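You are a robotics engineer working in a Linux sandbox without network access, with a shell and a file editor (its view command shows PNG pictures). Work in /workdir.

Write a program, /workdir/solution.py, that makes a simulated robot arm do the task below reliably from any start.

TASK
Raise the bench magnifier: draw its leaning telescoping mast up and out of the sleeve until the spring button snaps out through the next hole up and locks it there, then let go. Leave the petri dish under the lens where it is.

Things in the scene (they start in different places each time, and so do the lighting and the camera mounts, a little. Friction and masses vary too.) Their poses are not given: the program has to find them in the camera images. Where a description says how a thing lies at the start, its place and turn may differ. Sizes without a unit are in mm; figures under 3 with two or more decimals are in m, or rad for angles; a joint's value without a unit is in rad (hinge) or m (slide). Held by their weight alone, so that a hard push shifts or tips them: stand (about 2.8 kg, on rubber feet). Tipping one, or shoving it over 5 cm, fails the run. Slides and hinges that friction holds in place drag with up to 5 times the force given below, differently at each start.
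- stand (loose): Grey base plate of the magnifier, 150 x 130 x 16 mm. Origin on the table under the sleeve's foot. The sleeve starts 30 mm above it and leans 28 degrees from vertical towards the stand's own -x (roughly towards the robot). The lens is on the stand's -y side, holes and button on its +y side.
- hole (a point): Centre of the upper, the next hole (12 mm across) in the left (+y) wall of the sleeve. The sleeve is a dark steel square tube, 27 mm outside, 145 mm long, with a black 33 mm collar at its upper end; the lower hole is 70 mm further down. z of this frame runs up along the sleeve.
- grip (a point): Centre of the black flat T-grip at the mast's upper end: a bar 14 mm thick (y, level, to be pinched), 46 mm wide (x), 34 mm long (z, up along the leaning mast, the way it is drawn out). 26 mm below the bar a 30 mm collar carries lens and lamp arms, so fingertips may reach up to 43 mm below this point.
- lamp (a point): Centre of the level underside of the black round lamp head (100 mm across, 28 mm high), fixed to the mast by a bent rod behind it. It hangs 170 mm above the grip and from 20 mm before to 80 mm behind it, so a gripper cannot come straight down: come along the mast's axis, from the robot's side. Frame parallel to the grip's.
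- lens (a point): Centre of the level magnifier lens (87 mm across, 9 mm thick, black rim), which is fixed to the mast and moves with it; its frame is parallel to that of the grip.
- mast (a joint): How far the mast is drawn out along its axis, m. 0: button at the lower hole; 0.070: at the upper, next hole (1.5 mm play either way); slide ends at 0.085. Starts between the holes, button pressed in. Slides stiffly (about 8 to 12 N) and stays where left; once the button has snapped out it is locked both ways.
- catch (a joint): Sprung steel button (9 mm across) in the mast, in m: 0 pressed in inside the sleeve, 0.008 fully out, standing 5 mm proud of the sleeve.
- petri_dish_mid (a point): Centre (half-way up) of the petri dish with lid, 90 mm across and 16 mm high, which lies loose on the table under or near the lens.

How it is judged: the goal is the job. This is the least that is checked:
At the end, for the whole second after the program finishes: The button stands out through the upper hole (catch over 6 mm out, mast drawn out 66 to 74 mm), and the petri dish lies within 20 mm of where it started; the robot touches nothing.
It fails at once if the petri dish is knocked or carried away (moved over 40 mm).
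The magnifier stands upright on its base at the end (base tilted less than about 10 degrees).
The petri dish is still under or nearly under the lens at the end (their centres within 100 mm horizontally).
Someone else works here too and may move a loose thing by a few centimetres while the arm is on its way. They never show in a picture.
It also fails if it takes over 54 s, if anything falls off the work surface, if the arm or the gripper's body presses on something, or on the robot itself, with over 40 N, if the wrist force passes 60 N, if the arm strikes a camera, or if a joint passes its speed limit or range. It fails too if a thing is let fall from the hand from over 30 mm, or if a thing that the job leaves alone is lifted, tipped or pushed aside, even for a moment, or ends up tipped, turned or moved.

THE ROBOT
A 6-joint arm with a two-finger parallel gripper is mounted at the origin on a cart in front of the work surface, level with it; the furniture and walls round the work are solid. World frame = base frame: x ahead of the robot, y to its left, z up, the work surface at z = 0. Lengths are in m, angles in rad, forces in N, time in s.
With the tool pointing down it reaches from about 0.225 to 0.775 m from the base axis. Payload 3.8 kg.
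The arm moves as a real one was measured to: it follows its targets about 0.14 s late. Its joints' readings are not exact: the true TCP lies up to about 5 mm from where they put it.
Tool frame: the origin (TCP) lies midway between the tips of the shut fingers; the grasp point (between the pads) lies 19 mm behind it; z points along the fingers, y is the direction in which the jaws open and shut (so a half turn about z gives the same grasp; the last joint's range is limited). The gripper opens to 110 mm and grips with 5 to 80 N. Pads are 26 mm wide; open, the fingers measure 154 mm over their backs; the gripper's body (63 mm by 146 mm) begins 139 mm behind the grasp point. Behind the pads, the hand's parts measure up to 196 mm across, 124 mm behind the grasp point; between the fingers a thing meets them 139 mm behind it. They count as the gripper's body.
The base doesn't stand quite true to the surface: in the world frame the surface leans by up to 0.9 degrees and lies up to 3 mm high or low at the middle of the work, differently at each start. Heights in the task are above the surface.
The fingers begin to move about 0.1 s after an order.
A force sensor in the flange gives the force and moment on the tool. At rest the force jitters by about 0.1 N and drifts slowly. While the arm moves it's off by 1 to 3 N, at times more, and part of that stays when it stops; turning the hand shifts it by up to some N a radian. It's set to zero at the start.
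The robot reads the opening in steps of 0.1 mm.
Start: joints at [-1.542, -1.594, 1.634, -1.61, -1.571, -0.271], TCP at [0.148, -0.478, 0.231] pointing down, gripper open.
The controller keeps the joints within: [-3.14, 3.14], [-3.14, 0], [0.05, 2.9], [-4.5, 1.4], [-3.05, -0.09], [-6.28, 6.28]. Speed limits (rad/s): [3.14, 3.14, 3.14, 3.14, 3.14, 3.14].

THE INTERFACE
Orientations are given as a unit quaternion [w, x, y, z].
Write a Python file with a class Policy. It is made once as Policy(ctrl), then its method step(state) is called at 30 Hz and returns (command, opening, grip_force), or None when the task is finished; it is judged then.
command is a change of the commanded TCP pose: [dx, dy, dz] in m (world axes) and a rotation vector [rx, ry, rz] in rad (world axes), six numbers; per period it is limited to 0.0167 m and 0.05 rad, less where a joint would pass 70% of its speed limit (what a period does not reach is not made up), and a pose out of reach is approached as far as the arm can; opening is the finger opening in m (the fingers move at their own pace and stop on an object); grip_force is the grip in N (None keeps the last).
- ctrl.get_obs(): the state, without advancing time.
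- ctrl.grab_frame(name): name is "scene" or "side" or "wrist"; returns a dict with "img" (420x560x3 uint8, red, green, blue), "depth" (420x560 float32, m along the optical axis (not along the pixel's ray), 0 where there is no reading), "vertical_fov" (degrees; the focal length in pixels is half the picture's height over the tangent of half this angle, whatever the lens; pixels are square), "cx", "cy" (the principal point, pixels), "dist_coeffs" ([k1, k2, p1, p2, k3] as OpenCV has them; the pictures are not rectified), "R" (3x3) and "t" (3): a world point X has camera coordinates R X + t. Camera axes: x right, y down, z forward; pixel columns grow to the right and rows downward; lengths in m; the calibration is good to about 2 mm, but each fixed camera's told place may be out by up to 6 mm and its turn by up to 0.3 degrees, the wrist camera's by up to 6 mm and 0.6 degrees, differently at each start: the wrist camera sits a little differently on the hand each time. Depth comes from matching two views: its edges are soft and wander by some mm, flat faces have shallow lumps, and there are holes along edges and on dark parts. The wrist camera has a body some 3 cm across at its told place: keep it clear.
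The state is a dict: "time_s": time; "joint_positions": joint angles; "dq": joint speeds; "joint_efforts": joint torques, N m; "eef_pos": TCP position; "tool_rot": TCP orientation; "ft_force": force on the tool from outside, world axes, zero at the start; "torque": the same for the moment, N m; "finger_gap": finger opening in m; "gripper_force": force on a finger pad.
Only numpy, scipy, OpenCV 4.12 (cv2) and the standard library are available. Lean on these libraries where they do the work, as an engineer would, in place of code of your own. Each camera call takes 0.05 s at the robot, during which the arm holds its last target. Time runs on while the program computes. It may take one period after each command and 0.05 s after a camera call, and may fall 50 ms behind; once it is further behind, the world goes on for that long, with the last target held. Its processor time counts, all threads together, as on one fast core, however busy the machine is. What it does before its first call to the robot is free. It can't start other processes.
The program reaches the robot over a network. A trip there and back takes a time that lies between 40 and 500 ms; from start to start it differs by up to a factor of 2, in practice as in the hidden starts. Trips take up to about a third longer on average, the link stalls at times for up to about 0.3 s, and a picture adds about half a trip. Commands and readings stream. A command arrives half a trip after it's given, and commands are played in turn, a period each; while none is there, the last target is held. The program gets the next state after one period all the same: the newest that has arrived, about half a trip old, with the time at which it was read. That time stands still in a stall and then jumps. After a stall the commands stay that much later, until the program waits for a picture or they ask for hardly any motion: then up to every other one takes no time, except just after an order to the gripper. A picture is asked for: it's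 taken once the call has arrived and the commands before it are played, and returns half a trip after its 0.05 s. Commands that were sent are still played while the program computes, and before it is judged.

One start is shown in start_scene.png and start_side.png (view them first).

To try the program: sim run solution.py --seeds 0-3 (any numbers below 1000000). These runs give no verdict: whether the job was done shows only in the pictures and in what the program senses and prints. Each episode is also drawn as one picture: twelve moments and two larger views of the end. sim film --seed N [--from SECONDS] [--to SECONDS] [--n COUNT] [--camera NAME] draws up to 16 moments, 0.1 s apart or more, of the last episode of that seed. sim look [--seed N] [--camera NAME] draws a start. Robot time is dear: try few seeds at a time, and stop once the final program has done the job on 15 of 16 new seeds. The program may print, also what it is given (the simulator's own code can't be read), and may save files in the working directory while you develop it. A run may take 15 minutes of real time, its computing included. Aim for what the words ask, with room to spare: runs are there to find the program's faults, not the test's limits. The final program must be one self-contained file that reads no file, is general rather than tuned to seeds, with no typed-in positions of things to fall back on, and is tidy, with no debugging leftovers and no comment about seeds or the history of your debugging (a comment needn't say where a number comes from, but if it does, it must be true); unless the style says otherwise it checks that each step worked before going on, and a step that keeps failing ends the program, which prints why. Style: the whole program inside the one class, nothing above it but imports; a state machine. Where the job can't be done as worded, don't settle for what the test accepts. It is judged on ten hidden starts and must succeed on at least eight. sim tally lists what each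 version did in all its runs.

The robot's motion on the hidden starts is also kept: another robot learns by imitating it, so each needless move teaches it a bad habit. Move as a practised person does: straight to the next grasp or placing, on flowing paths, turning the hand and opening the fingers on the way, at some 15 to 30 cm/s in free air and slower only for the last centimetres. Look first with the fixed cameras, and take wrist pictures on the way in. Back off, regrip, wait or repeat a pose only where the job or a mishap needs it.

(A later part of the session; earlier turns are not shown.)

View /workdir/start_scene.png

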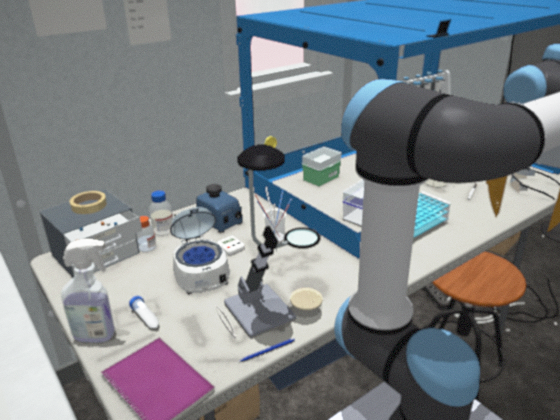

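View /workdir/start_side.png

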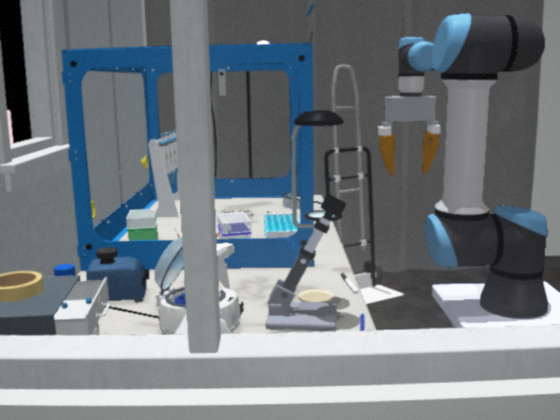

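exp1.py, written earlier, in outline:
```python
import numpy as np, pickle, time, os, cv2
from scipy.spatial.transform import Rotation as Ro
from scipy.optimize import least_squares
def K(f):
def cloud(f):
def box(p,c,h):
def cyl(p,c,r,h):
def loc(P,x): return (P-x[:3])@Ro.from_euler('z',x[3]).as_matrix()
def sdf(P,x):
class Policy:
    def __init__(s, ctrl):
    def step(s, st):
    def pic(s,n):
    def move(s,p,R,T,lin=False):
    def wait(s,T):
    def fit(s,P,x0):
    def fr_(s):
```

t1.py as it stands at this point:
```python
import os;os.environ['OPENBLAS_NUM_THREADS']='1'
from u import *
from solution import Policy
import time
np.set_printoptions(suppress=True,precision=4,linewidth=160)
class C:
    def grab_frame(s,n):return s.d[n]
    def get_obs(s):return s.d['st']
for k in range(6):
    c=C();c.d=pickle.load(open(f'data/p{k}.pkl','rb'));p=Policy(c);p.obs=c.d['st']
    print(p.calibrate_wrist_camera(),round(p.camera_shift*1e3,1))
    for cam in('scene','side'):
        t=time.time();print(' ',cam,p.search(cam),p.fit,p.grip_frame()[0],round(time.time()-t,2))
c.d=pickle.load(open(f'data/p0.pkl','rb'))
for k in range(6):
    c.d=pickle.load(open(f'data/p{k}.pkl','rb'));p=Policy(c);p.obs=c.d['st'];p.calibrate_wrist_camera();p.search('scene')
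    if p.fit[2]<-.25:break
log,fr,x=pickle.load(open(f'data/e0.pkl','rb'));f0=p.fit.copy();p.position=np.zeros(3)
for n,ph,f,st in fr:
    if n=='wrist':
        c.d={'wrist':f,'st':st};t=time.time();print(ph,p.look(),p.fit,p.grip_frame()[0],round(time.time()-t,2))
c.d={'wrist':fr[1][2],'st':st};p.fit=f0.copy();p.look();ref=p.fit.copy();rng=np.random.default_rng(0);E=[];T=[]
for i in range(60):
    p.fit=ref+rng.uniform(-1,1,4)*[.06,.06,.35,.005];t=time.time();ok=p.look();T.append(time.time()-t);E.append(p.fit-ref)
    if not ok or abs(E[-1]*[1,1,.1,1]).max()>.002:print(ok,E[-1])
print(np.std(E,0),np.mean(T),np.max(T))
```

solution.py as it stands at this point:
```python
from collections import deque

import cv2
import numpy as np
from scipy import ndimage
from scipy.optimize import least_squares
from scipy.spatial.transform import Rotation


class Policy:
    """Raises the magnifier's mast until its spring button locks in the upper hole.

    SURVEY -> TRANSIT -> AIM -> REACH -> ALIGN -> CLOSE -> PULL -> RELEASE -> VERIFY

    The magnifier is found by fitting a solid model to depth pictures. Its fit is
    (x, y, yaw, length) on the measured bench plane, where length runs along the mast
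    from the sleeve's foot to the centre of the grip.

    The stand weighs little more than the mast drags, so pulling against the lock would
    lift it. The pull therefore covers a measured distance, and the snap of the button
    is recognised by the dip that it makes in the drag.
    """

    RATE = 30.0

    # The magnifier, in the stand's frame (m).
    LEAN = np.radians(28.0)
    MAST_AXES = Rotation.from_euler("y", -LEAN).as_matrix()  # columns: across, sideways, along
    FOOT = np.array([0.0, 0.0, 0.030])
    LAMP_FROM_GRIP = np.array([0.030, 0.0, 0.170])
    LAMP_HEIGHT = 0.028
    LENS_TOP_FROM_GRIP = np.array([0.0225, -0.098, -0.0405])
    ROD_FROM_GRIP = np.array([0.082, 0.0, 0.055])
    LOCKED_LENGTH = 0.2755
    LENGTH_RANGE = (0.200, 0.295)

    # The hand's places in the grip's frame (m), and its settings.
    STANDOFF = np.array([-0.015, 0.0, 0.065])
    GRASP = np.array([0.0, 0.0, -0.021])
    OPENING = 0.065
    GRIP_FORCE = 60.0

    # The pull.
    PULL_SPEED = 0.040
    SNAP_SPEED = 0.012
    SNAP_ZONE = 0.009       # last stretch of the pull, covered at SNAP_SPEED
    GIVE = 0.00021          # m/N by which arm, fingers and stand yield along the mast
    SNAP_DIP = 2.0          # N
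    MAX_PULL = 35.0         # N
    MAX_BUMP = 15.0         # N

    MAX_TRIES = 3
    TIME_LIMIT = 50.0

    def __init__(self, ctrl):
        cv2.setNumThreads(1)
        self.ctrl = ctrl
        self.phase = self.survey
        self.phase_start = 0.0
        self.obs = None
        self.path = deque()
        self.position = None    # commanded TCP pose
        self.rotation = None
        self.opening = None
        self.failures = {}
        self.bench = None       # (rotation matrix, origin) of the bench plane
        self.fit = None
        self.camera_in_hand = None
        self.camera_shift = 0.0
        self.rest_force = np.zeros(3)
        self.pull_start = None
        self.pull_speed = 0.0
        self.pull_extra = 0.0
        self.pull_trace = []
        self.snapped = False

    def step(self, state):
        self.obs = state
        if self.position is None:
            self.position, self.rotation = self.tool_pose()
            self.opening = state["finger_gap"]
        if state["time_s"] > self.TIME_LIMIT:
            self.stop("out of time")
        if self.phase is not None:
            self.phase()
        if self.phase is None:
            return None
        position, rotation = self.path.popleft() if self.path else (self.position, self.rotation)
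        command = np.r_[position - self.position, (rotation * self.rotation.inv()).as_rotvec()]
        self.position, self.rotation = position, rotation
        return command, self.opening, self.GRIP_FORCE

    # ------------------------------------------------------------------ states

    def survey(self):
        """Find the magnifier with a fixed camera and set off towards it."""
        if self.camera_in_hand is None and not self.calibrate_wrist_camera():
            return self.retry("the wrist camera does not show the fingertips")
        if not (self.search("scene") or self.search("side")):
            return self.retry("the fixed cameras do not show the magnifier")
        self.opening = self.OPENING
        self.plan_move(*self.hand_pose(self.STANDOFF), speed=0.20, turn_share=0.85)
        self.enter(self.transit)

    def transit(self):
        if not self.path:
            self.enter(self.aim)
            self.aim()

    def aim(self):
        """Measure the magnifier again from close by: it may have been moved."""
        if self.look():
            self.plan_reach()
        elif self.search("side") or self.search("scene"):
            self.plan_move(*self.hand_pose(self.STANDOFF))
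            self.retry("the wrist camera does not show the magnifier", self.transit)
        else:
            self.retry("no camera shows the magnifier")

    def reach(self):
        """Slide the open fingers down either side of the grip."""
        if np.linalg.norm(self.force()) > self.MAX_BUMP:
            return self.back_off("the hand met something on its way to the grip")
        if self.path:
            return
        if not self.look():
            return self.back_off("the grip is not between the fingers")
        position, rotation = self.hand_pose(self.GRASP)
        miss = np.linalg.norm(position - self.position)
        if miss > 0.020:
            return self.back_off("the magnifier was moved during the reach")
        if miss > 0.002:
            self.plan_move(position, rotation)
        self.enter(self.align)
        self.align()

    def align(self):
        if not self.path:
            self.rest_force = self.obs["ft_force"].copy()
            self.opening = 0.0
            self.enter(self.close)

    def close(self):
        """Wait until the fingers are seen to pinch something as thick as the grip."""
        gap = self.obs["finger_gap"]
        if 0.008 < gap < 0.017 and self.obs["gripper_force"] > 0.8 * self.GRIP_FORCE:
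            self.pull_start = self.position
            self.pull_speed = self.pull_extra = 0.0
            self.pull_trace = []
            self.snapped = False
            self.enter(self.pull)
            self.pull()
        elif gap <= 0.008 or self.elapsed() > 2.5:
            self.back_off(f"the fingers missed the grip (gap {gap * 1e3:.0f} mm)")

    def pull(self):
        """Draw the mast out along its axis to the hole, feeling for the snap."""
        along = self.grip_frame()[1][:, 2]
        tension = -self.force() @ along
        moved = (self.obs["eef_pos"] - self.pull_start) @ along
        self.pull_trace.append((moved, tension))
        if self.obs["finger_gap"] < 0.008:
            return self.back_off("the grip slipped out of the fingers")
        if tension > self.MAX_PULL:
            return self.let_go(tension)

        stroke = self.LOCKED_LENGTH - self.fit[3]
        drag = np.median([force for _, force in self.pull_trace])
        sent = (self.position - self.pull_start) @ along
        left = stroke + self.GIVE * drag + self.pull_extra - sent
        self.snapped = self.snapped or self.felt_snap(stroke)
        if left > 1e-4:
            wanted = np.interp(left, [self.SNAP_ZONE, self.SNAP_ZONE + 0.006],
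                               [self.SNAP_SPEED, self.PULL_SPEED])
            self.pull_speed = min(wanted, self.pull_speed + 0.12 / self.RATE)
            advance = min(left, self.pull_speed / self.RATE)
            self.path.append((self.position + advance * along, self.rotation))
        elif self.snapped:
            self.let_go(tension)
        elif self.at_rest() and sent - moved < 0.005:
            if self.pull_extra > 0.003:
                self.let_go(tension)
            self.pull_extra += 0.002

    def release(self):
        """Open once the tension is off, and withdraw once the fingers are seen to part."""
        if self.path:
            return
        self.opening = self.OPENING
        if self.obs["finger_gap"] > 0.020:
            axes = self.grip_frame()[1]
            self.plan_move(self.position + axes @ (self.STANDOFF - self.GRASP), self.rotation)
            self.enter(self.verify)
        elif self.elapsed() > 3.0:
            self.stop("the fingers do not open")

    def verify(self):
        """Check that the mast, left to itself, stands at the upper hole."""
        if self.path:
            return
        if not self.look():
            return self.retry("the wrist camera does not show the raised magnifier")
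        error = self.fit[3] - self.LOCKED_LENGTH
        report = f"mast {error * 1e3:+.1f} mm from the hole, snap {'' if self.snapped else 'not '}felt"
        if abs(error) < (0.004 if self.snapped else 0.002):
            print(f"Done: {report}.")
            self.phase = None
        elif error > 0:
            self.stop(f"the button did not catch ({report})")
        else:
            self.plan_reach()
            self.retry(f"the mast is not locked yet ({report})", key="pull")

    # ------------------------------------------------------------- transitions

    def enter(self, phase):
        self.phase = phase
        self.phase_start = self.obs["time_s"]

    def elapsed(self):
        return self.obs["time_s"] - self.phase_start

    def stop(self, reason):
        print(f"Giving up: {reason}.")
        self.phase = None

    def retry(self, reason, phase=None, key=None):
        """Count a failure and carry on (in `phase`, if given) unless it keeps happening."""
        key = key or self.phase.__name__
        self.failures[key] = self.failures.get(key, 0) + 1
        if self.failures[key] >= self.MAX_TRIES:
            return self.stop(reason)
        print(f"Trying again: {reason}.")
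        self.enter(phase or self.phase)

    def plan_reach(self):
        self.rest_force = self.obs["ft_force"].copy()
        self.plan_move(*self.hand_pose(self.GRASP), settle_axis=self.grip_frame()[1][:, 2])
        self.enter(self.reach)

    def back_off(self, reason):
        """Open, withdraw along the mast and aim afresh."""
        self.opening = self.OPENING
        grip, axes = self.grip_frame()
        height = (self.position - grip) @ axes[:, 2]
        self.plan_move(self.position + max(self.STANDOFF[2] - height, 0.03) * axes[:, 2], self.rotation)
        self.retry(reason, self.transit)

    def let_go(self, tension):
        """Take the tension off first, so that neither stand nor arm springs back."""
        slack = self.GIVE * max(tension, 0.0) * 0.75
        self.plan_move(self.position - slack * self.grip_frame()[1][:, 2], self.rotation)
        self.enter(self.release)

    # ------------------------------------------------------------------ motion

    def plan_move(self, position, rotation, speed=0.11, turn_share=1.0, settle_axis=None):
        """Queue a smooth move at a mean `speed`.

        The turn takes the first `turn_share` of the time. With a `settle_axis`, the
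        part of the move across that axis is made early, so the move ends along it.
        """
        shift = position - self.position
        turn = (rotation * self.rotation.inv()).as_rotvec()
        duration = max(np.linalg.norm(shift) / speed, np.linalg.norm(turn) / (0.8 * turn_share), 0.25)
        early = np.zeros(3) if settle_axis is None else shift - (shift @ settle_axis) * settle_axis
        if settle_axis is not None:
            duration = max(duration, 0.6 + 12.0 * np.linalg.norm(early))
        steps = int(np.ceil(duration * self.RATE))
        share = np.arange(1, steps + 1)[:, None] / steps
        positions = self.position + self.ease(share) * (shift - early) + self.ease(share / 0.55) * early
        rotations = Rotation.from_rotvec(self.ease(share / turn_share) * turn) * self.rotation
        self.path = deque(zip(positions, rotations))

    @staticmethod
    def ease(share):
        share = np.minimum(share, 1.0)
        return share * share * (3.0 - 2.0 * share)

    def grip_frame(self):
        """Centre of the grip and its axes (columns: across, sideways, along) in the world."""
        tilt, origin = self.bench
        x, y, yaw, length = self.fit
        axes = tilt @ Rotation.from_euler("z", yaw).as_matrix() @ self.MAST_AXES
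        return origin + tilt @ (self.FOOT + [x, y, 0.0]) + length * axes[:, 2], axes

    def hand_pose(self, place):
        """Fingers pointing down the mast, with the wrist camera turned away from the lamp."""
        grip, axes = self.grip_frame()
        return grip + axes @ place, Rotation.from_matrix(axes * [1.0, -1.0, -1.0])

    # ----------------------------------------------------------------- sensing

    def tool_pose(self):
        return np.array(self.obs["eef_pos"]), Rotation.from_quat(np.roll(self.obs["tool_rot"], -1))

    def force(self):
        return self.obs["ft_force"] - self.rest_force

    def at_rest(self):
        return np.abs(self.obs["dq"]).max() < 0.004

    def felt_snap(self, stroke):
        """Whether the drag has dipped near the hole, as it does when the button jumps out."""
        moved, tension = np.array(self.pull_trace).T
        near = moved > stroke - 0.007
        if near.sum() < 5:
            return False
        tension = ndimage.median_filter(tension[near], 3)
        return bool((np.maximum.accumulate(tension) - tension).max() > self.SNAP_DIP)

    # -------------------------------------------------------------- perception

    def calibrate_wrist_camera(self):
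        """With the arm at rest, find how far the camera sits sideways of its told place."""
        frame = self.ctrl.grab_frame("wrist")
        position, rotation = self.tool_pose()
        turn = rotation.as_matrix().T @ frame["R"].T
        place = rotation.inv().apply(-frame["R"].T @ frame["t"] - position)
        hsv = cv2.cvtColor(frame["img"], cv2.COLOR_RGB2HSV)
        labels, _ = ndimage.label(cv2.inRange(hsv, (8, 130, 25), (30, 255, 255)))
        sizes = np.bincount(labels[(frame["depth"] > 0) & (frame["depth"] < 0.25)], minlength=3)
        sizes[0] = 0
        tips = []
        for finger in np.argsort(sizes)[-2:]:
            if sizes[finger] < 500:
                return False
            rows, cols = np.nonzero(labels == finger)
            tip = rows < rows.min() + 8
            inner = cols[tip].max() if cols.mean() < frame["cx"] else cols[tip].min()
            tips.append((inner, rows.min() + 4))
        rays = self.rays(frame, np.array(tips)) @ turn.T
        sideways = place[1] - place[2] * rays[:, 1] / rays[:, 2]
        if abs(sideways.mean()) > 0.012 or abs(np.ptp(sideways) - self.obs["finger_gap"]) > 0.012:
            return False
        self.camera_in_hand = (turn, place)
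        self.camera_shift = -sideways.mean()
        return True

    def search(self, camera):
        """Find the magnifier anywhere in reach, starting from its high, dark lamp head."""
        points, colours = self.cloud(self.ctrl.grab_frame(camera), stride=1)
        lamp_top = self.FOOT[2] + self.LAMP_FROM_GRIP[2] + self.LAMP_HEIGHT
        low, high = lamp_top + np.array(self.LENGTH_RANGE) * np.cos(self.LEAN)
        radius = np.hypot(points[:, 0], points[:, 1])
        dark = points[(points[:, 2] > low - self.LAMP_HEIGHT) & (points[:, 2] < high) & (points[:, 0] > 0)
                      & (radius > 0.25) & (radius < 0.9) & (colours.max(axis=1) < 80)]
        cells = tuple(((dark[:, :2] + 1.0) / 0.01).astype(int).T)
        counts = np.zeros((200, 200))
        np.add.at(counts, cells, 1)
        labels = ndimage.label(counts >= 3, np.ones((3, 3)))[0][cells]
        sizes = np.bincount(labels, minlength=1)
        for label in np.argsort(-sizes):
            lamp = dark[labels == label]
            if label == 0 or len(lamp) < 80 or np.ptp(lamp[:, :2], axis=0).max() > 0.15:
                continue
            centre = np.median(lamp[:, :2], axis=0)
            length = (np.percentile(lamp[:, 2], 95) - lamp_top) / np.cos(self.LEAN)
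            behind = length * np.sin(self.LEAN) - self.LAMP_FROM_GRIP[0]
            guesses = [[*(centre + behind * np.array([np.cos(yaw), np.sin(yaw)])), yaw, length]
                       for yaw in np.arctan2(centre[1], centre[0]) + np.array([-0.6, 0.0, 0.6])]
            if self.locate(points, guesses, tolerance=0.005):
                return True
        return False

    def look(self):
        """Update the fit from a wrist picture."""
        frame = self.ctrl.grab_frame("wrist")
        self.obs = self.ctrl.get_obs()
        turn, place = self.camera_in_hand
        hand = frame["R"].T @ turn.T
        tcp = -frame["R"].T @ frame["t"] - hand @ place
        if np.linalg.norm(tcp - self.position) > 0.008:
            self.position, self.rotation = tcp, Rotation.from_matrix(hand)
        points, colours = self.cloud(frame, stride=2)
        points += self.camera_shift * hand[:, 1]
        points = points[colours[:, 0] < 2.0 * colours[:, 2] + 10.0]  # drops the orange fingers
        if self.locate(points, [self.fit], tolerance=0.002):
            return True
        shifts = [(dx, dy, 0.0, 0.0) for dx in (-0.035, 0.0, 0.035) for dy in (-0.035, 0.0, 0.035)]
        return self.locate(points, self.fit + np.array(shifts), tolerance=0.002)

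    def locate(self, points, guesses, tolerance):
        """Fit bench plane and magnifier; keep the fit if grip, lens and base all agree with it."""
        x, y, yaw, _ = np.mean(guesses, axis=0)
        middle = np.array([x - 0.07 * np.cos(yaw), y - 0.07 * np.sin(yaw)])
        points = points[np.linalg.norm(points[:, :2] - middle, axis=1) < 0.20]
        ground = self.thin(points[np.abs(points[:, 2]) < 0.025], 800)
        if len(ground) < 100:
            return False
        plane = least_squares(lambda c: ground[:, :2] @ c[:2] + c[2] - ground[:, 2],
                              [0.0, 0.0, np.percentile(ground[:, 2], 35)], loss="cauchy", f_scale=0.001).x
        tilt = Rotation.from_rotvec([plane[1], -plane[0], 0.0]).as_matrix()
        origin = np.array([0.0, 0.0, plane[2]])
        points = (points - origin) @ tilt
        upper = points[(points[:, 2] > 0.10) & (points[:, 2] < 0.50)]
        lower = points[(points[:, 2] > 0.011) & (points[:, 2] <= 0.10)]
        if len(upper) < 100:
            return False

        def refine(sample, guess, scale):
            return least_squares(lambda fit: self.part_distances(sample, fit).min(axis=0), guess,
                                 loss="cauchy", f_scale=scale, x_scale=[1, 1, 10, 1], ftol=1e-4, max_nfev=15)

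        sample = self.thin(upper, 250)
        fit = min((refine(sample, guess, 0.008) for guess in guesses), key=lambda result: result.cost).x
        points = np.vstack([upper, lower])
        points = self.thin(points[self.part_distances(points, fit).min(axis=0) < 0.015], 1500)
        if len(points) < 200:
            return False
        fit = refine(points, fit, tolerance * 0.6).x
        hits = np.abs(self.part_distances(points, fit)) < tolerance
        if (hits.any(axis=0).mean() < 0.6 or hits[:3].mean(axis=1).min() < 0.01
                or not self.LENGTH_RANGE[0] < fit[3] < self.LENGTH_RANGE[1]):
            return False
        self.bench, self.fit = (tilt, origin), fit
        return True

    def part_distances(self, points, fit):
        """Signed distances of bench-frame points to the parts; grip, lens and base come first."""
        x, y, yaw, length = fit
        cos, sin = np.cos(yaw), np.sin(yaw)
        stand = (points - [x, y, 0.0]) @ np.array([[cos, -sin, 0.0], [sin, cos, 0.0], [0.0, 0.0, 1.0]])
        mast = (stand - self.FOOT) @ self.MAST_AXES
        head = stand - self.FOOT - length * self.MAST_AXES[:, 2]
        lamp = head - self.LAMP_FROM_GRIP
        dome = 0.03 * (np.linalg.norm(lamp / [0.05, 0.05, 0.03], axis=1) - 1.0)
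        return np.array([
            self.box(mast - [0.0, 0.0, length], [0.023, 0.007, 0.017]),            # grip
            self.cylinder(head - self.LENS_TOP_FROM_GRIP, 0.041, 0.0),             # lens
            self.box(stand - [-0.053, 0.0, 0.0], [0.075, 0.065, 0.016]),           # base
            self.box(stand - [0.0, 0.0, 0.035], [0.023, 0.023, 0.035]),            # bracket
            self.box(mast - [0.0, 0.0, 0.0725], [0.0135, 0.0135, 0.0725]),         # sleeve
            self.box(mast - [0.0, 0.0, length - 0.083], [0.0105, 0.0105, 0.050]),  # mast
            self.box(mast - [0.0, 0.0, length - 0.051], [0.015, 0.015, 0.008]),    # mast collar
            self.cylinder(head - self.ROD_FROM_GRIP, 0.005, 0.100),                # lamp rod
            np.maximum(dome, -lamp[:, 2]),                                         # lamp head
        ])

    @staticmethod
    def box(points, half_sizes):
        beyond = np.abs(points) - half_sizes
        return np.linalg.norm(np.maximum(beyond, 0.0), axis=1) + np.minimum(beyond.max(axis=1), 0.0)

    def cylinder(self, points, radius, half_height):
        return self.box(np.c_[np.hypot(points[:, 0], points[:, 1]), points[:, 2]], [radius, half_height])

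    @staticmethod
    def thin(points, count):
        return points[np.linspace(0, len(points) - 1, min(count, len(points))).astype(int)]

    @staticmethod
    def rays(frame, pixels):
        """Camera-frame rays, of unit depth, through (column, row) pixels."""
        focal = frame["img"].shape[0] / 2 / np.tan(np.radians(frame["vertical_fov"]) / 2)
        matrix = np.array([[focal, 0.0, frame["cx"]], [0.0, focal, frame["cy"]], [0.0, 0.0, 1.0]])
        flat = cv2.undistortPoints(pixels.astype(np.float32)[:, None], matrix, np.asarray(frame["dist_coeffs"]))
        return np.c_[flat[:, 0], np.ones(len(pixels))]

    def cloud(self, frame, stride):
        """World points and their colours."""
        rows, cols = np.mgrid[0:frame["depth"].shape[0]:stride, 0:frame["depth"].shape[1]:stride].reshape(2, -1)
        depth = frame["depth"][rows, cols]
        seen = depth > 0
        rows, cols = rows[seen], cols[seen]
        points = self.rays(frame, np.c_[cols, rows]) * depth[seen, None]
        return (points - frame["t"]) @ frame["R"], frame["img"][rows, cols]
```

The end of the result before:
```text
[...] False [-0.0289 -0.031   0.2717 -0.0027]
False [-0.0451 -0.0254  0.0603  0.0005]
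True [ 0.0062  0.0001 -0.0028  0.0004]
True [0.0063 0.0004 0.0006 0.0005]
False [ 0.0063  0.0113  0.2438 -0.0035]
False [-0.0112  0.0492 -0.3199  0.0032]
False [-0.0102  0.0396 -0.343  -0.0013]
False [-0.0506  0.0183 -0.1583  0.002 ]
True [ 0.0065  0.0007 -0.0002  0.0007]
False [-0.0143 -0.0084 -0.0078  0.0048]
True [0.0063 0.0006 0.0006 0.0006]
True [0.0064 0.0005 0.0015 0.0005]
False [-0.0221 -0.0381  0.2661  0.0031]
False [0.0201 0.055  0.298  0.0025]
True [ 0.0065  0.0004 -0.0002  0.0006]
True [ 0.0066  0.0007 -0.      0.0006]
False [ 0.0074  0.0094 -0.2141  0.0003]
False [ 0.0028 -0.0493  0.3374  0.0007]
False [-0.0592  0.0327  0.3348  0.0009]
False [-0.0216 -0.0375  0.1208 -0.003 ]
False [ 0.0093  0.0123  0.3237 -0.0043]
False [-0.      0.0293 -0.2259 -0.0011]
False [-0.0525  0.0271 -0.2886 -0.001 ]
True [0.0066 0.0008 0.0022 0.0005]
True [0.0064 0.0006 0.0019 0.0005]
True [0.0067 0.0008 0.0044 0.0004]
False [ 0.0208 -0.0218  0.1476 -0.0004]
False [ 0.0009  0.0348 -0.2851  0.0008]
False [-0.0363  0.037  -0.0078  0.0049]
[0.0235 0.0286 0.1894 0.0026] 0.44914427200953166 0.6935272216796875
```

```bash
cd /workdir; cat > t2.py <<'E'
exec(open('t1.py').read().split('for k in range(6)')[0])
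c=C();c.d=pickle.load(open(f'data/p2.pkl','rb'));p=Policy(c);p.obs=c.d['st'];p.calibrate_wrist_camera();p.search('scene')
log,fr,x=pickle.load(open(f'data/e0.pkl','rb'));p.position=np.zeros(3)
c.d={'wrist':fr[1][2],'st':fr[1][3]}
pd=p.part_distances;last=[]
def spy(P,f):
    last[:]=[P,f];return pd(P,f)
p.part_distances=spy;p.fit=np.array([.582,-.033,-.342,.2523]);print(p.look())
P,f=last;D=pd(P,f);print(f,len(P),(abs(D)<.002).sum(1),(abs(D)<.002).any(0).mean())
from exp1 import loc
Q=loc(P,np.r_[f[:2],0,f[2]]);Cc=np.where((abs(D)<.002).any(0)[:,None],[0,160,0],[0,0,255])
cv2.imwrite('o2.png',np.hstack([ortho(Q,Cc,0,2,(-.17,.05),(0,.47),s=2000),ortho(Q,Cc,1,2,(-.17,.09),(0,.47),s=2000)]))
E
python3 t2.py
```

View /workdir/o2.png

```text
False
[0.4157 0.0915 0.7622 0.2491] 1500 [  0  12   0   0   0   0   0   0 457] 0.31266666666666665
```

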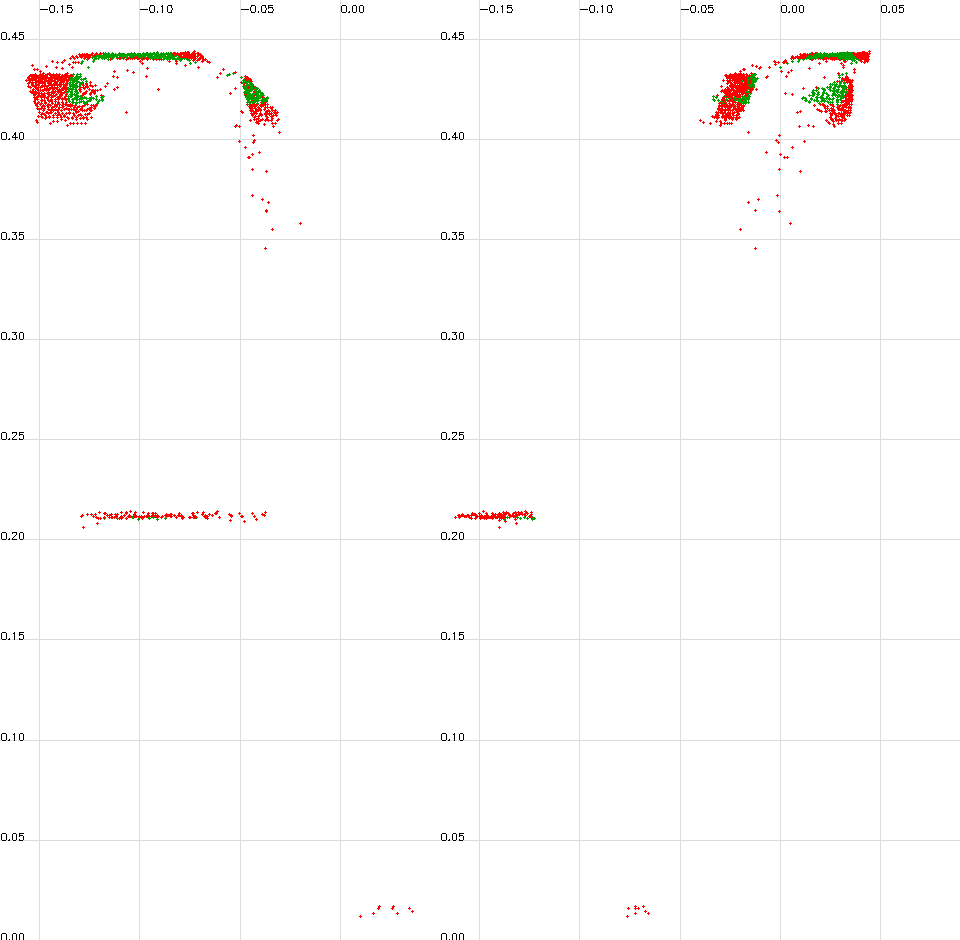

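```bash
cd /workdir; python3 - <<'E'
s=open('solution.py').read()
s=s.replace("""        points = points[colours[:, 0] < 2.0 * colours[:, 2] + 10.0]  # drops the orange fingers
""","""        orange_fingers = colours[:, 0] > 2.0 * colours[:, 2] + 10.0
        points = points[~orange_fingers & ((points - tcp) @ hand[:, 2] > -0.06)]
""")
open('solution.py','w').write(s)
E
python3 t1.py | tail -n +19; python3 t2.py
```

View /workdir/o2.png

```text
look0.07 True [ 0.5827 -0.033  -0.3394  0.2521] [0.4723 0.0068 0.2531] 0.07
look0.07 True [ 0.5827 -0.0328 -0.3388  0.2524] [0.4724 0.0068 0.2532] 0.07
look0.03 True [ 0.5818 -0.0344 -0.3493  0.2523] [0.4722 0.0065 0.2533] 0.06
look0.03 True [ 0.5818 -0.0338 -0.3458  0.2522] [0.4721 0.0068 0.2534] 0.08
at True [ 0.5819 -0.0331 -0.3432  0.2521] [0.4719 0.0069 0.2536] 0.06
close True [ 0.5819 -0.0335 -0.3489  0.2523] [0.472  0.0075 0.2535] 0.08
hold False [ 0.5819 -0.0335 -0.3489  0.2523] [0.472  0.0075 0.2535] 0.37
open True [ 0.5513 -0.0239 -0.3544  0.2772] [0.4311 0.0218 0.2758] 0.08
out True [ 0.5518 -0.0242 -0.354   0.2772] [0.4314 0.0214 0.2757] 0.06
[0.0002 0.0003 0.0022 0.0001] 0.07689558267593384 0.10585808753967285
True
[ 0.5824 -0.0336 -0.343   0.2523] 1500 [ 84 366 665  44  48  33  21 103   0] 0.8926666666666667
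```

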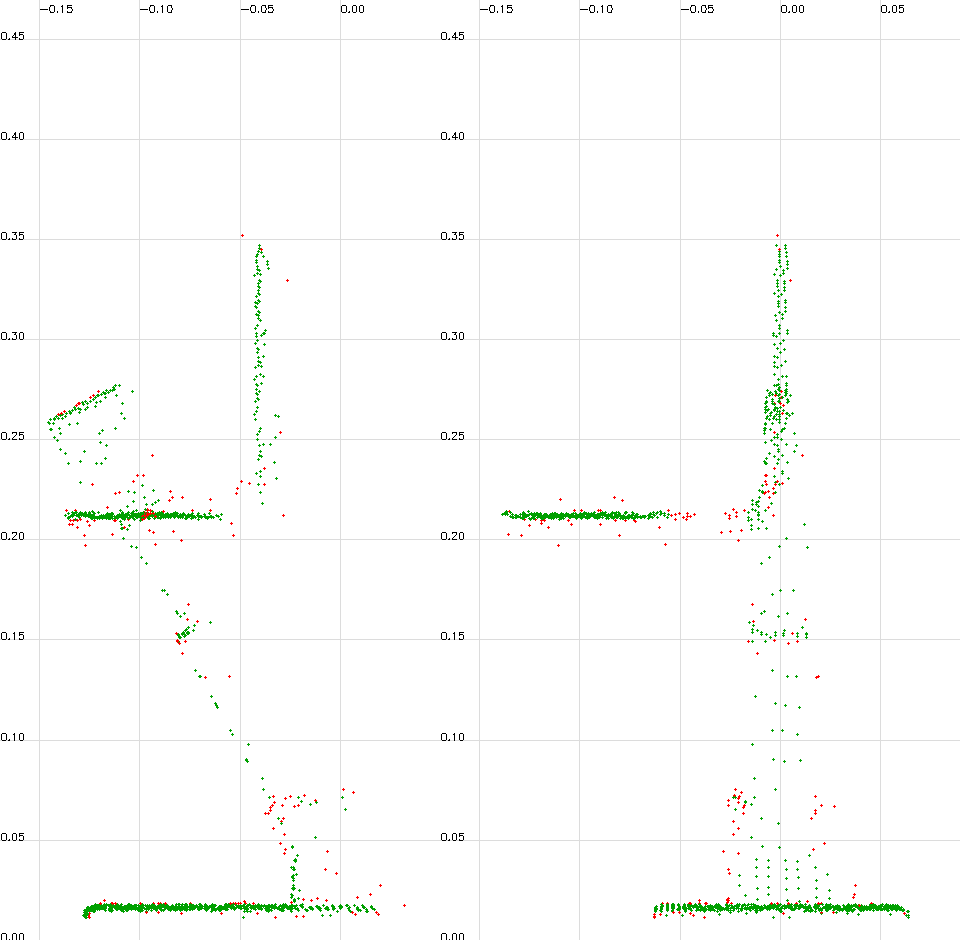

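```bash
cd /workdir; cat > t3.py <<'E'
exec(open('t1.py').read().split('for k in range(6)')[0])
DH=[(.1625,0,np.pi/2),(0,-.425,0),(0,-.3922,0),(.1333,0,np.pi/2),(.0997,0,-np.pi/2),(.0996,0,0)]
def fk(q):
    T=np.diag([-1.,-1,1,1]);ax=[]
    for t,(d,a,al) in zip(q,DH):
        ax.append(T[:3,2:].copy());c,s,ca,sa=np.cos(t),np.sin(t),np.cos(al),np.sin(al)
        T=T@np.array([[c,-s*ca,s*sa,a*c],[s,c*ca,-c*sa,a*s],[0,sa,ca,d],[0,0,0,1]])
    return T,np.array(ax)
st=pickle.load(open('data/p0.pkl','rb'))['st'];q0=st['joint_positions'];R0=Ro.from_quat(np.roll(st['tool_rot'],-1))
H=np.eye(4);H[:3,:3]=R0.as_matrix();H[:3,3]=st['eef_pos'];TT=np.linalg.inv(fk(q0)[0])@H;print(TT.round(3))
g=lambda *r:np.array(np.meshgrid(*r)).reshape(3,-1).T
hand=np.vstack([g([-.0315,.0315],np.linspace(-.098,.098,9),np.linspace(-.24,-.14,6)),g([-.015,.015],[-.06,-.033,.033,.06],np.linspace(-.14,0,12)),[[-.085,.015,-.22]]])
for gx,gy,yaw,L in [(x,y,w,l) for x in(.40,.50) for y in(-.13,.13) for w in(-.45,.45) for l in(.22,.26)]:
    p=Policy(None);p.bench=(np.eye(3),np.zeros(3));p.fit=np.array([gx+L*.469*np.cos(yaw),gy+L*.469*np.sin(yaw),yaw,L]);p.position=st['eef_pos'];p.rotation=R0
    p.plan_move(*p.hand_pose(p.STANDOFF),speed=.2,turn_share=.85);q=q0.copy();Q=[q];cl=[];ch=[]
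    for pos,R in p.path:
        for it in range(3):
            T,ax=fk(q);T=T@TT;J=np.vstack([np.cross(ax[:,:,0],T[:3,3]-ax[:,:,1]).T,ax[:,:,0].T])
            q=q+np.linalg.solve(J,np.r_[pos-T[:3,3],(R*Ro.from_matrix(T[:3,:3]).inv()).as_rotvec()])
        Q.append(q);W=R.apply(hand)+pos;cl.append(p.part_distances(W,p.fit)[:8].min());
        lc=p.grip_frame()[0]+[.03*np.cos(yaw),.03*np.sin(yaw),.184];cl.append(p.cylinder(W-lc,.05,.014).min());ch.append(p.box(W-[.93,-.81,.3],[.5,.5,.32]).min())
    print(gx,gy,yaw,L,len(Q)/30,(abs(np.diff(Q,axis=0)).max(0)*30/3.14).round(2),'clear',round(min(cl),3),round(min(ch),3),q.round(2))
E
python3 t3.py
cat > tail.py <<'E'

import pickle, os
_P=Policy
class Policy(_P):
    def __init__(s,c):
        s.log=[];s.fr=[];s.fits=[]
        class W:
            def get_obs(w): return c.get_obs()
            def grab_frame(w,n):
                f=c.grab_frame(n);s.fr.append((n,s.phase.__name__,f,c.get_obs()));return f
        _P.__init__(s,W())
    def locate(s,*a,**k):
        r=_P.locate(s,*a,**k);print(s.phase.__name__,round(s.obs['time_s'],2),r,None if s.fit is None else (s.fit.round(4),s.grip_frame()[0].round(4)));s.fits.append((s.phase.__name__,s.fit,s.bench));return r
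    def step(s,st):
        r=_P.step(s,st)
        if r is None:
            k=int(abs(s.fits[0][1][1])*1e7);print('saved',k,'shift',round(s.camera_shift*1e3,1));pickle.dump((s.log,s.fr,s.fits),open(f'/workdir/data/r{k}.pkl','wb'))
        else: s.log.append(dict(st,cmd=s.position,ph=s.phase.__name__,rest=s.rest_force,snap=s.snapped))
        return r
E
cat solution.py tail.py > dbg.py
```

```text
[[ 0.    -1.     0.    -0.001]
 [ 1.     0.     0.    -0.   ]
 [-0.     0.     1.     0.241]
 [ 0.     0.     0.     1.   ]]
0.4 -0.13 -0.45 0.22 3.5 [0.24 0.18 0.12 0.13 0.1  0.46] clear 0.046 0.128 [-0.83 -2.35  2.18 -1.86 -1.39  2.8 ]
0.4 -0.13 -0.45 0.26 3.5 [0.24 0.17 0.11 0.12 0.1  0.46] clear 0.04 0.128 [-0.83 -2.33  2.08 -1.78 -1.39  2.8 ]
0.4 -0.13 0.45 0.22 2.2333333333333334 [0.11 0.15 0.11 0.11 0.13 0.37] clear 0.055 0.082 [-1.24 -2.09  1.96 -1.38 -1.09  1.44]
0.4 -0.13 0.45 0.26 2.2333333333333334 [0.11 0.14 0.09 0.13 0.13 0.37] clear 0.054 0.082 [-1.24 -2.08  1.86 -1.3  -1.09  1.44]
0.4 0.13 -0.45 0.22 3.5 [0.9  0.27 0.13 0.51 0.4  1.16] clear 0.04 0.153 [ 0.34 -2.08  2.06 -1.91 -1.91  3.87]
0.4 0.13 -0.45 0.26 3.5 [0.9  0.26 0.11 0.5  0.4  1.16] clear 0.037 0.153 [ 0.34 -2.08  1.97 -1.82 -1.91  3.87]
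0.4 0.13 0.45 0.22 3.2 [0.35 0.18 0.09 0.26 0.1  0.48] clear 0.054 0.125 [-0.46 -2.36  2.15 -1.67 -1.19  2.3 ]
0.4 0.13 0.45 0.26 3.2 [0.35 0.18 0.08 0.25 0.1  0.48] clear 0.054 0.125 [-0.46 -2.34  2.05 -1.6  -1.19  2.3 ]
0.5 -0.13 -0.45 0.22 3.5 [0.25 0.14 0.12 0.17 0.13 0.54] clear 0.049 0.062 [-0.56 -2.03  2.07 -2.09 -1.52  3.05]
0.5 -0.13 -0.45 0.26 3.5 [0.25 0.14 0.1  0.16 0.13 0.54] clear 0.047 0.062 [-0.56 -2.03  1.98 -2.   -1.52  3.05]
0.5 -0.13 0.45 0.22 2.3333333333333335 [0.15 0.1  0.1  0.12 0.14 0.42] clear 0.055 0.007 [-0.96 -1.88  1.88 -1.66 -1.09  1.76]
0.5 -0.13 0.45 0.26 2.3666666666666667 [0.14 0.1  0.08 0.11 0.14 0.41] clear 0.055 0.008 [-0.96 -1.88  1.79 -1.57 -1.09  1.76]
0.5 0.13 -0.45 0.22 3.566666666666667 [0.56 0.21 0.12 0.3  0.28 0.84] clear 0.045 0.117 [ 0.25 -1.86  1.94 -2.04 -1.88  3.78]
0.5 0.13 -0.45 0.26 3.566666666666667 [0.56 0.21 0.11 0.28 0.28 0.84] clear 0.042 0.117 [ 0.25 -1.86  1.85 -1.95 -1.88  3.78]
0.5 0.13 0.45 0.22 3.4 [0.27 0.13 0.09 0.22 0.1  0.46] clear 0.055 0.086 [-0.3  -2.05  2.05 -1.94 -1.25  2.45]
0.5 0.13 0.45 0.26 3.4 [0.27 0.13 0.07 0.21 0.1  0.46] clear 0.054 0.086 [-0.3  -2.04  1.96 -1.86 -1.25  2.45]
```

```bash
cd /workdir; python3 - <<'E'
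s=open('solution.py').read()
a=s.index("    def plan_move(");b=s.index("    @staticmethod\n    def ease")
s=s[:a]+'''    def plan_swing(self, position, rotation):
        """Queue the long move, on which the wrist swings round the base and draws in early.

        That keeps the hand back from the things on the bench and the wrist away from
        the base axis, where the joints would have to race.
        """
        wrist = np.array([0.0, 0.0, -self.WRIST_TO_TCP])
        start, end = self.position + self.rotation.apply(wrist), position + rotation.apply(wrist)
        start, end = (np.array([np.hypot(x, y), np.arctan2(y, x), z]) for x, y, z in (start, end))
        turn = (rotation * self.rotation.inv()).as_rotvec()
        last_joint = abs(turn[2] - (end[1] - start[1]))
        share = self.shares(max(np.linalg.norm(position - self.position) / 0.20, last_joint / 1.25))
        radius, bearing, height = (start + self.ease(share / [0.6, 1.0, 0.8]) * (end - start)).T
        rotations = Rotation.from_rotvec(self.ease(share) * turn) * self.rotation
        positions = np.c_[radius * np.cos(bearing), radius * np.sin(bearing), height] - rotations.apply(wrist)
        self.path = deque(zip(positions, rotations))

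    def plan_move(self, position, rotation):
        """Queue a short move that lines the hand up early and ends along the mast."""
        along = self.grip_frame()[1][:, 2]
        shift = position - self.position
        across = shift - (shift @ along) * along
        turn = (rotation * self.rotation.inv()).as_rotvec()
        share = self.shares(0.25 + 5.0 * abs(shift @ along) + 10.0 * np.linalg.norm(across)
                            + 2.0 * np.linalg.norm(turn))
        early = self.ease(share / 0.55)
        positions = self.position + self.ease(share) * (shift - across) + early * across
        self.path = deque(zip(positions, Rotation.from_rotvec(early * turn) * self.rotation))

    def shares(self, duration):
        """The share of `duration` that has passed after each period, as a column."""
        steps = max(int(np.ceil(duration * self.RATE)), 1)
        return np.arange(1, steps + 1)[:, None] / steps

'''+s[b:]
s=s.replace("self.plan_move(*self.hand_pose(self.STANDOFF), speed=0.20, turn_share=0.85)","self.plan_swing(*self.hand_pose(self.STANDOFF))")
s=s.replace(", settle_axis=self.grip_frame()[1][:, 2])",")")
s=s.replace("    OPENING = 0.065\n","    WRIST_TO_TCP = 0.34\n    OPENING = 0.065\n")
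open('solution.py','w').write(s)
s=open('t3.py').read()
s=s.replace("p.plan_move(*p.hand_pose(p.STANDOFF),speed=.2,turn_share=.85)","p.plan_swing(*p.hand_pose(p.STANDOFF));PP=np.array([a for a,b in p.path]);v=np.linalg.norm(np.diff(PP,axis=0),axis=1)").replace("q.round(2))","round(v.max()*30,2),round(v.sum()/np.linalg.norm(PP[0]-PP[-1]),2),round(PP[:,2].min(),3))")
open('t3.py','w').write(s)
E
python3 t3.py
```

```text
[[ 0.    -1.     0.    -0.001]
 [ 1.     0.     0.    -0.   ]
 [-0.     0.     1.     0.241]
 [ 0.     0.     0.     1.   ]]
0.4 -0.13 -0.45 0.22 2.7333333333333334 [0.18 0.22 0.14 0.21 0.1  0.61] clear 0.051 0.122 0.36 1.07 0.231
0.4 -0.13 -0.45 0.26 2.7333333333333334 [0.18 0.22 0.12 0.19 0.1  0.61] clear 0.051 0.122 0.36 1.07 0.231
0.4 -0.13 0.45 0.22 2.033333333333333 [0.11 0.19 0.13 0.16 0.14 0.43] clear 0.055 0.083 0.37 1.1 0.231
0.4 -0.13 0.45 0.26 2.033333333333333 [0.11 0.19 0.1  0.18 0.14 0.43] clear 0.055 0.083 0.37 1.1 0.231
0.4 0.13 -0.45 0.22 3.5 [0.27 0.11 0.09 0.14 0.16 0.58] clear -0.012 0.029 0.38 1.12 0.231
0.4 0.13 -0.45 0.26 3.5 [0.27 0.11 0.08 0.13 0.16 0.58] clear -0.012 0.029 0.38 1.12 0.231
0.4 0.13 0.45 0.22 3.2 [0.21 0.19 0.11 0.15 0.09 0.43] clear 0.053 0.111 0.37 1.01 0.231
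0.4 0.13 0.45 0.26 3.2 [0.21 0.18 0.1  0.15 0.09 0.43] clear 0.053 0.111 0.37 1.01 0.231
0.5 -0.13 -0.45 0.22 2.7666666666666666 [0.19 0.14 0.1  0.2  0.1  0.61] clear 0.046 0.057 0.33 1.01 0.231
0.5 -0.13 -0.45 0.26 2.7666666666666666 [0.19 0.13 0.08 0.19 0.1  0.61] clear 0.046 0.057 0.34 1.01 0.231
0.5 -0.13 0.45 0.22 2.3333333333333335 [0.13 0.1  0.07 0.12 0.13 0.42] clear 0.055 0.028 0.31 1.03 0.231
0.5 -0.13 0.45 0.26 2.3666666666666667 [0.13 0.1  0.04 0.11 0.12 0.41] clear 0.055 0.028 0.31 1.03 0.231
0.5 0.13 -0.45 0.22 3.566666666666667 [0.24 0.07 0.07 0.16 0.14 0.57] clear -0.007 -0.008 0.37 1.11 0.231
0.5 0.13 -0.45 0.26 3.566666666666667 [0.24 0.07 0.05 0.14 0.14 0.57] clear -0.005 -0.008 0.37 1.11 0.231
0.5 0.13 0.45 0.22 3.4 [0.19 0.11 0.07 0.15 0.09 0.4 ] clear 0.053 0.064 0.32 1.0 0.231
0.5 0.13 0.45 0.26 3.4 [0.19 0.11 0.06 0.14 0.09 0.4 ] clear 0.053 0.064 0.32 1.0 0.231
```

```bash
cd /workdir; python3 - <<'E'
s=open('solution.py').read()
a=s.index("    def plan_swing(");b=s.index("    def plan_move(")
s=s[:a]+'''    def plan_swing(self, position, rotation):
        """Queue the long move, on which the wrist swings round the base at SWING_RADIUS.

        That keeps the hand back from the things on the bench and the wrist away from
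        the base axis, where the joints would have to race.
        """
        wrist = np.array([0.0, 0.0, -self.WRIST_TO_TCP])
        start, end = self.position + self.rotation.apply(wrist), position + rotation.apply(wrist)
        start, end = (np.array([np.hypot(x, y), np.arctan2(y, x), z]) for x, y, z in (start, end))
        turn = (rotation * self.rotation.inv()).as_rotvec()
        last_joint = abs(turn[2] - (end[1] - start[1]))
        done = self.ease(self.shares(max(np.linalg.norm(position - self.position) / 0.19, last_joint / 1.25)))
        bow = np.array([self.SWING_RADIUS - (start[0] + end[0]) / 2, 0.0, 0.0])
        radius, bearing, height = (start + done * (end - start) + 2.0 * done * (1.0 - done) * 2.0 * bow).T
        rotations = Rotation.from_rotvec(done * turn) * self.rotation
        positions = np.c_[radius * np.cos(bearing), radius * np.sin(bearing), height] - rotations.apply(wrist)
        self.path = deque(zip(positions, rotations))

'''.replace("2.0 * done * (1.0 - done) * 2.0","4.0 * done * (1.0 - done)")+s[b:]
s=s.replace("    WRIST_TO_TCP = 0.34\n","    WRIST_TO_TCP = 0.34\n    SWING_RADIUS = 0.29\n")
open('solution.py','w').write(s)
E
python3 t3.py | tail -16;  sed -i 's/SWING_RADIUS = 0.29/SWING_RADIUS = 0.27/' solution.py; python3 t3.py | tail -16
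```

```text
0.4 -0.13 -0.45 0.22 2.7333333333333334 [0.11 0.17 0.12 0.12 0.1  0.53] clear 0.046 0.088 0.34 1.01 0.231
0.4 -0.13 -0.45 0.26 2.7333333333333334 [0.11 0.17 0.11 0.11 0.1  0.53] clear 0.039 0.088 0.34 1.02 0.231
0.4 -0.13 0.45 0.22 2.1333333333333333 [0.12 0.22 0.15 0.18 0.13 0.39] clear 0.053 0.083 0.38 1.2 0.231
0.4 -0.13 0.45 0.26 2.1666666666666665 [0.12 0.22 0.13 0.2  0.13 0.39] clear 0.051 0.083 0.38 1.2 0.231
0.4 0.13 -0.45 0.22 3.533333333333333 [0.26 0.14 0.1  0.14 0.16 0.57] clear 0.013 0.052 0.37 1.06 0.231
0.4 0.13 -0.45 0.26 3.566666666666667 [0.26 0.13 0.09 0.12 0.16 0.56] clear 0.006 0.052 0.37 1.06 0.231
0.4 0.13 0.45 0.22 3.3666666666666667 [0.14 0.14 0.09 0.11 0.09 0.35] clear 0.053 0.083 0.34 1.01 0.231
0.4 0.13 0.45 0.26 3.3666666666666667 [0.14 0.14 0.08 0.1  0.09 0.35] clear 0.05 0.083 0.34 1.01 0.231
0.5 -0.13 -0.45 0.22 2.7666666666666666 [0.2  0.18 0.12 0.21 0.11 0.6 ] clear 0.054 0.096 0.34 1.06 0.231
0.5 -0.13 -0.45 0.26 2.7666666666666666 [0.2  0.17 0.11 0.2  0.11 0.6 ] clear 0.053 0.096 0.34 1.06 0.231
0.5 -0.13 0.45 0.22 2.433333333333333 [0.17 0.2  0.14 0.2  0.12 0.43] clear 0.054 0.034 0.36 1.24 0.231
0.5 -0.13 0.45 0.26 2.466666666666667 [0.17 0.2  0.12 0.18 0.12 0.43] clear 0.054 0.034 0.35 1.23 0.231
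0.5 0.13 -0.45 0.22 3.7333333333333334 [0.25 0.13 0.1  0.17 0.15 0.54] clear 0.035 0.069 0.33 1.01 0.231
0.5 0.13 -0.45 0.26 3.7666666666666666 [0.25 0.13 0.09 0.15 0.15 0.54] clear 0.031 0.069 0.33 1.01 0.231
0.5 0.13 0.45 0.22 3.566666666666667 [0.18 0.13 0.09 0.18 0.08 0.38] clear 0.055 0.096 0.31 1.01 0.231
0.5 0.13 0.45 0.26 3.566666666666667 [0.18 0.13 0.08 0.17 0.08 0.38] clear 0.055 0.096 0.31 1.01 0.231
0.4 -0.13 -0.45 0.22 2.7333333333333334 [0.13 0.19 0.13 0.14 0.1  0.52] clear 0.052 0.104 0.35 1.03 0.231
0.4 -0.13 -0.45 0.26 2.7333333333333334 [0.13 0.19 0.12 0.13 0.1  0.52] clear 0.045 0.104 0.35 1.04 0.231
0.4 -0.13 0.45 0.22 2.1333333333333333 [0.15 0.25 0.16 0.21 0.13 0.42] clear 0.053 0.083 0.4 1.27 0.231
0.4 -0.13 0.45 0.26 2.1666666666666665 [0.15 0.24 0.14 0.22 0.13 0.41] clear 0.051 0.083 0.4 1.26 0.231
0.4 0.13 -0.45 0.22 3.533333333333333 [0.27 0.15 0.11 0.14 0.17 0.56] clear 0.02 0.065 0.37 1.04 0.231
0.4 0.13 -0.45 0.26 3.566666666666667 [0.27 0.15 0.1  0.13 0.16 0.56] clear 0.014 0.065 0.37 1.04 0.231
0.4 0.13 0.45 0.22 3.3666666666666667 [0.15 0.15 0.1  0.13 0.09 0.35] clear 0.055 0.096 0.34 1.01 0.231
0.4 0.13 0.45 0.26 3.3666666666666667 [0.15 0.15 0.09 0.12 0.09 0.35] clear 0.053 0.096 0.34 1.01 0.231
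0.5 -0.13 -0.45 0.22 2.7666666666666666 [0.21 0.2  0.13 0.23 0.12 0.61] clear 0.055 0.111 0.35 1.09 0.231
0.5 -0.13 -0.45 0.26 2.7666666666666666 [0.21 0.19 0.12 0.22 0.12 0.61] clear 0.054 0.111 0.35 1.09 0.231
0.5 -0.13 0.45 0.22 2.433333333333333 [0.19 0.23 0.15 0.22 0.13 0.45] clear 0.054 0.034 0.38 1.29 0.231
0.5 -0.13 0.45 0.26 2.466666666666667 [0.19 0.22 0.14 0.2  0.13 0.45] clear 0.054 0.034 0.37 1.29 0.231
0.5 0.13 -0.45 0.22 3.7333333333333334 [0.26 0.15 0.1  0.18 0.16 0.55] clear 0.039 0.082 0.33 1.01 0.231
0.5 0.13 -0.45 0.26 3.7666666666666666 [0.26 0.15 0.1  0.16 0.15 0.54] clear 0.035 0.082 0.33 1.01 0.231
0.5 0.13 0.45 0.22 3.566666666666667 [0.19 0.15 0.1  0.2  0.08 0.39] clear 0.055 0.109 0.31 1.02 0.231
0.5 0.13 0.45 0.26 3.566666666666667 [0.19 0.15 0.09 0.18 0.08 0.39] clear 0.055 0.109 0.31 1.02 0.231
```

```bash
cd /workdir; python3 - <<'E'
s=open('solution.py').read()
a=s.index("    def plan_swing(");b=s.index("    def plan_move(")
s=s[:a]+'''    def plan_swing(self, position, rotation):
        """Queue the long move: a line, bowed so that the wrist passes the base at SWING_RADII.

        That keeps the hand back from the things on the bench and the wrist away from
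        the base axis, where the joints would have to race.
        """
        shift = position - self.position
        turn = (rotation * self.rotation.inv()).as_rotvec()
        bearings = np.arctan2([self.position[1], position[1]], [self.position[0], position[0]])
        last_joint = abs(turn[2] - (bearings[1] - bearings[0]))
        done = self.ease(self.shares(max(np.linalg.norm(shift) / 0.19, last_joint / 1.05)))
        positions = self.position + done * shift
        rotations = Rotation.from_rotvec(done * turn) * self.rotation
        wrist = (positions - rotations.apply([0.0, 0.0, self.WRIST_TO_TCP])) * [1.0, 1.0, 0.0]
        radii = np.linalg.norm(wrist, axis=1)
        bow = np.clip(radii.min(), *self.SWING_RADII) - radii.min()
        positions += 4.0 * done * (1.0 - done) * bow * wrist / radii[:, None]
        self.path = deque(zip(positions, rotations))

'''+s[b:]
s=s.replace("SWING_RADIUS = 0.27","SWING_RADII = (0.25, 0.33)")
open('solution.py','w').write(s)
E
python3 t3.py | tail -16
```

```text
0.4 -0.13 -0.45 0.22 3.1333333333333333 [0.2  0.17 0.12 0.11 0.1  0.5 ] clear 0.042 0.09 0.22 1.01 0.231
0.4 -0.13 -0.45 0.26 3.1333333333333333 [0.2  0.17 0.11 0.1  0.1  0.5 ] clear 0.037 0.09 0.22 1.01 0.231
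0.4 -0.13 0.45 0.22 2.2 [0.07 0.12 0.09 0.1  0.12 0.35] clear 0.055 0.071 0.27 1.0 0.231
0.4 -0.13 0.45 0.26 2.2 [0.07 0.12 0.07 0.12 0.12 0.35] clear 0.055 0.071 0.28 1.0 0.231
0.4 0.13 -0.45 0.22 3.8 [0.51 0.19 0.12 0.19 0.24 0.77] clear 0.029 0.083 0.37 1.03 0.231
0.4 0.13 -0.45 0.26 3.8 [0.51 0.18 0.11 0.19 0.24 0.77] clear 0.024 0.083 0.37 1.03 0.231
0.4 0.13 0.45 0.22 3.3666666666666667 [0.23 0.15 0.08 0.15 0.09 0.42] clear 0.053 0.094 0.3 1.01 0.231
0.4 0.13 0.45 0.26 3.3666666666666667 [0.23 0.14 0.07 0.15 0.09 0.42] clear 0.052 0.094 0.31 1.01 0.231
0.5 -0.13 -0.45 0.22 3.2 [0.23 0.12 0.1  0.17 0.12 0.55] clear 0.05 0.049 0.23 1.0 0.231
0.5 -0.13 -0.45 0.26 3.2 [0.23 0.12 0.09 0.16 0.12 0.55] clear 0.048 0.049 0.23 1.0 0.231
0.5 -0.13 0.45 0.22 2.433333333333333 [0.13 0.09 0.05 0.14 0.12 0.39] clear 0.055 0.032 0.27 1.03 0.231
0.5 -0.13 0.45 0.26 2.466666666666667 [0.13 0.09 0.04 0.13 0.12 0.39] clear 0.055 0.032 0.27 1.03 0.231
0.5 0.13 -0.45 0.22 3.7333333333333334 [0.43 0.16 0.1  0.23 0.2  0.7 ] clear 0.046 0.093 0.3 1.0 0.231
0.5 0.13 -0.45 0.26 3.7666666666666666 [0.43 0.15 0.08 0.22 0.2  0.7 ] clear 0.043 0.093 0.29 1.0 0.231
0.5 0.13 0.45 0.22 3.566666666666667 [0.22 0.1  0.06 0.18 0.09 0.41] clear 0.055 0.08 0.28 1.0 0.231
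0.5 0.13 0.45 0.26 3.566666666666667 [0.22 0.1  0.05 0.17 0.09 0.41] clear 0.055 0.08 0.28 1.0 0.231
```

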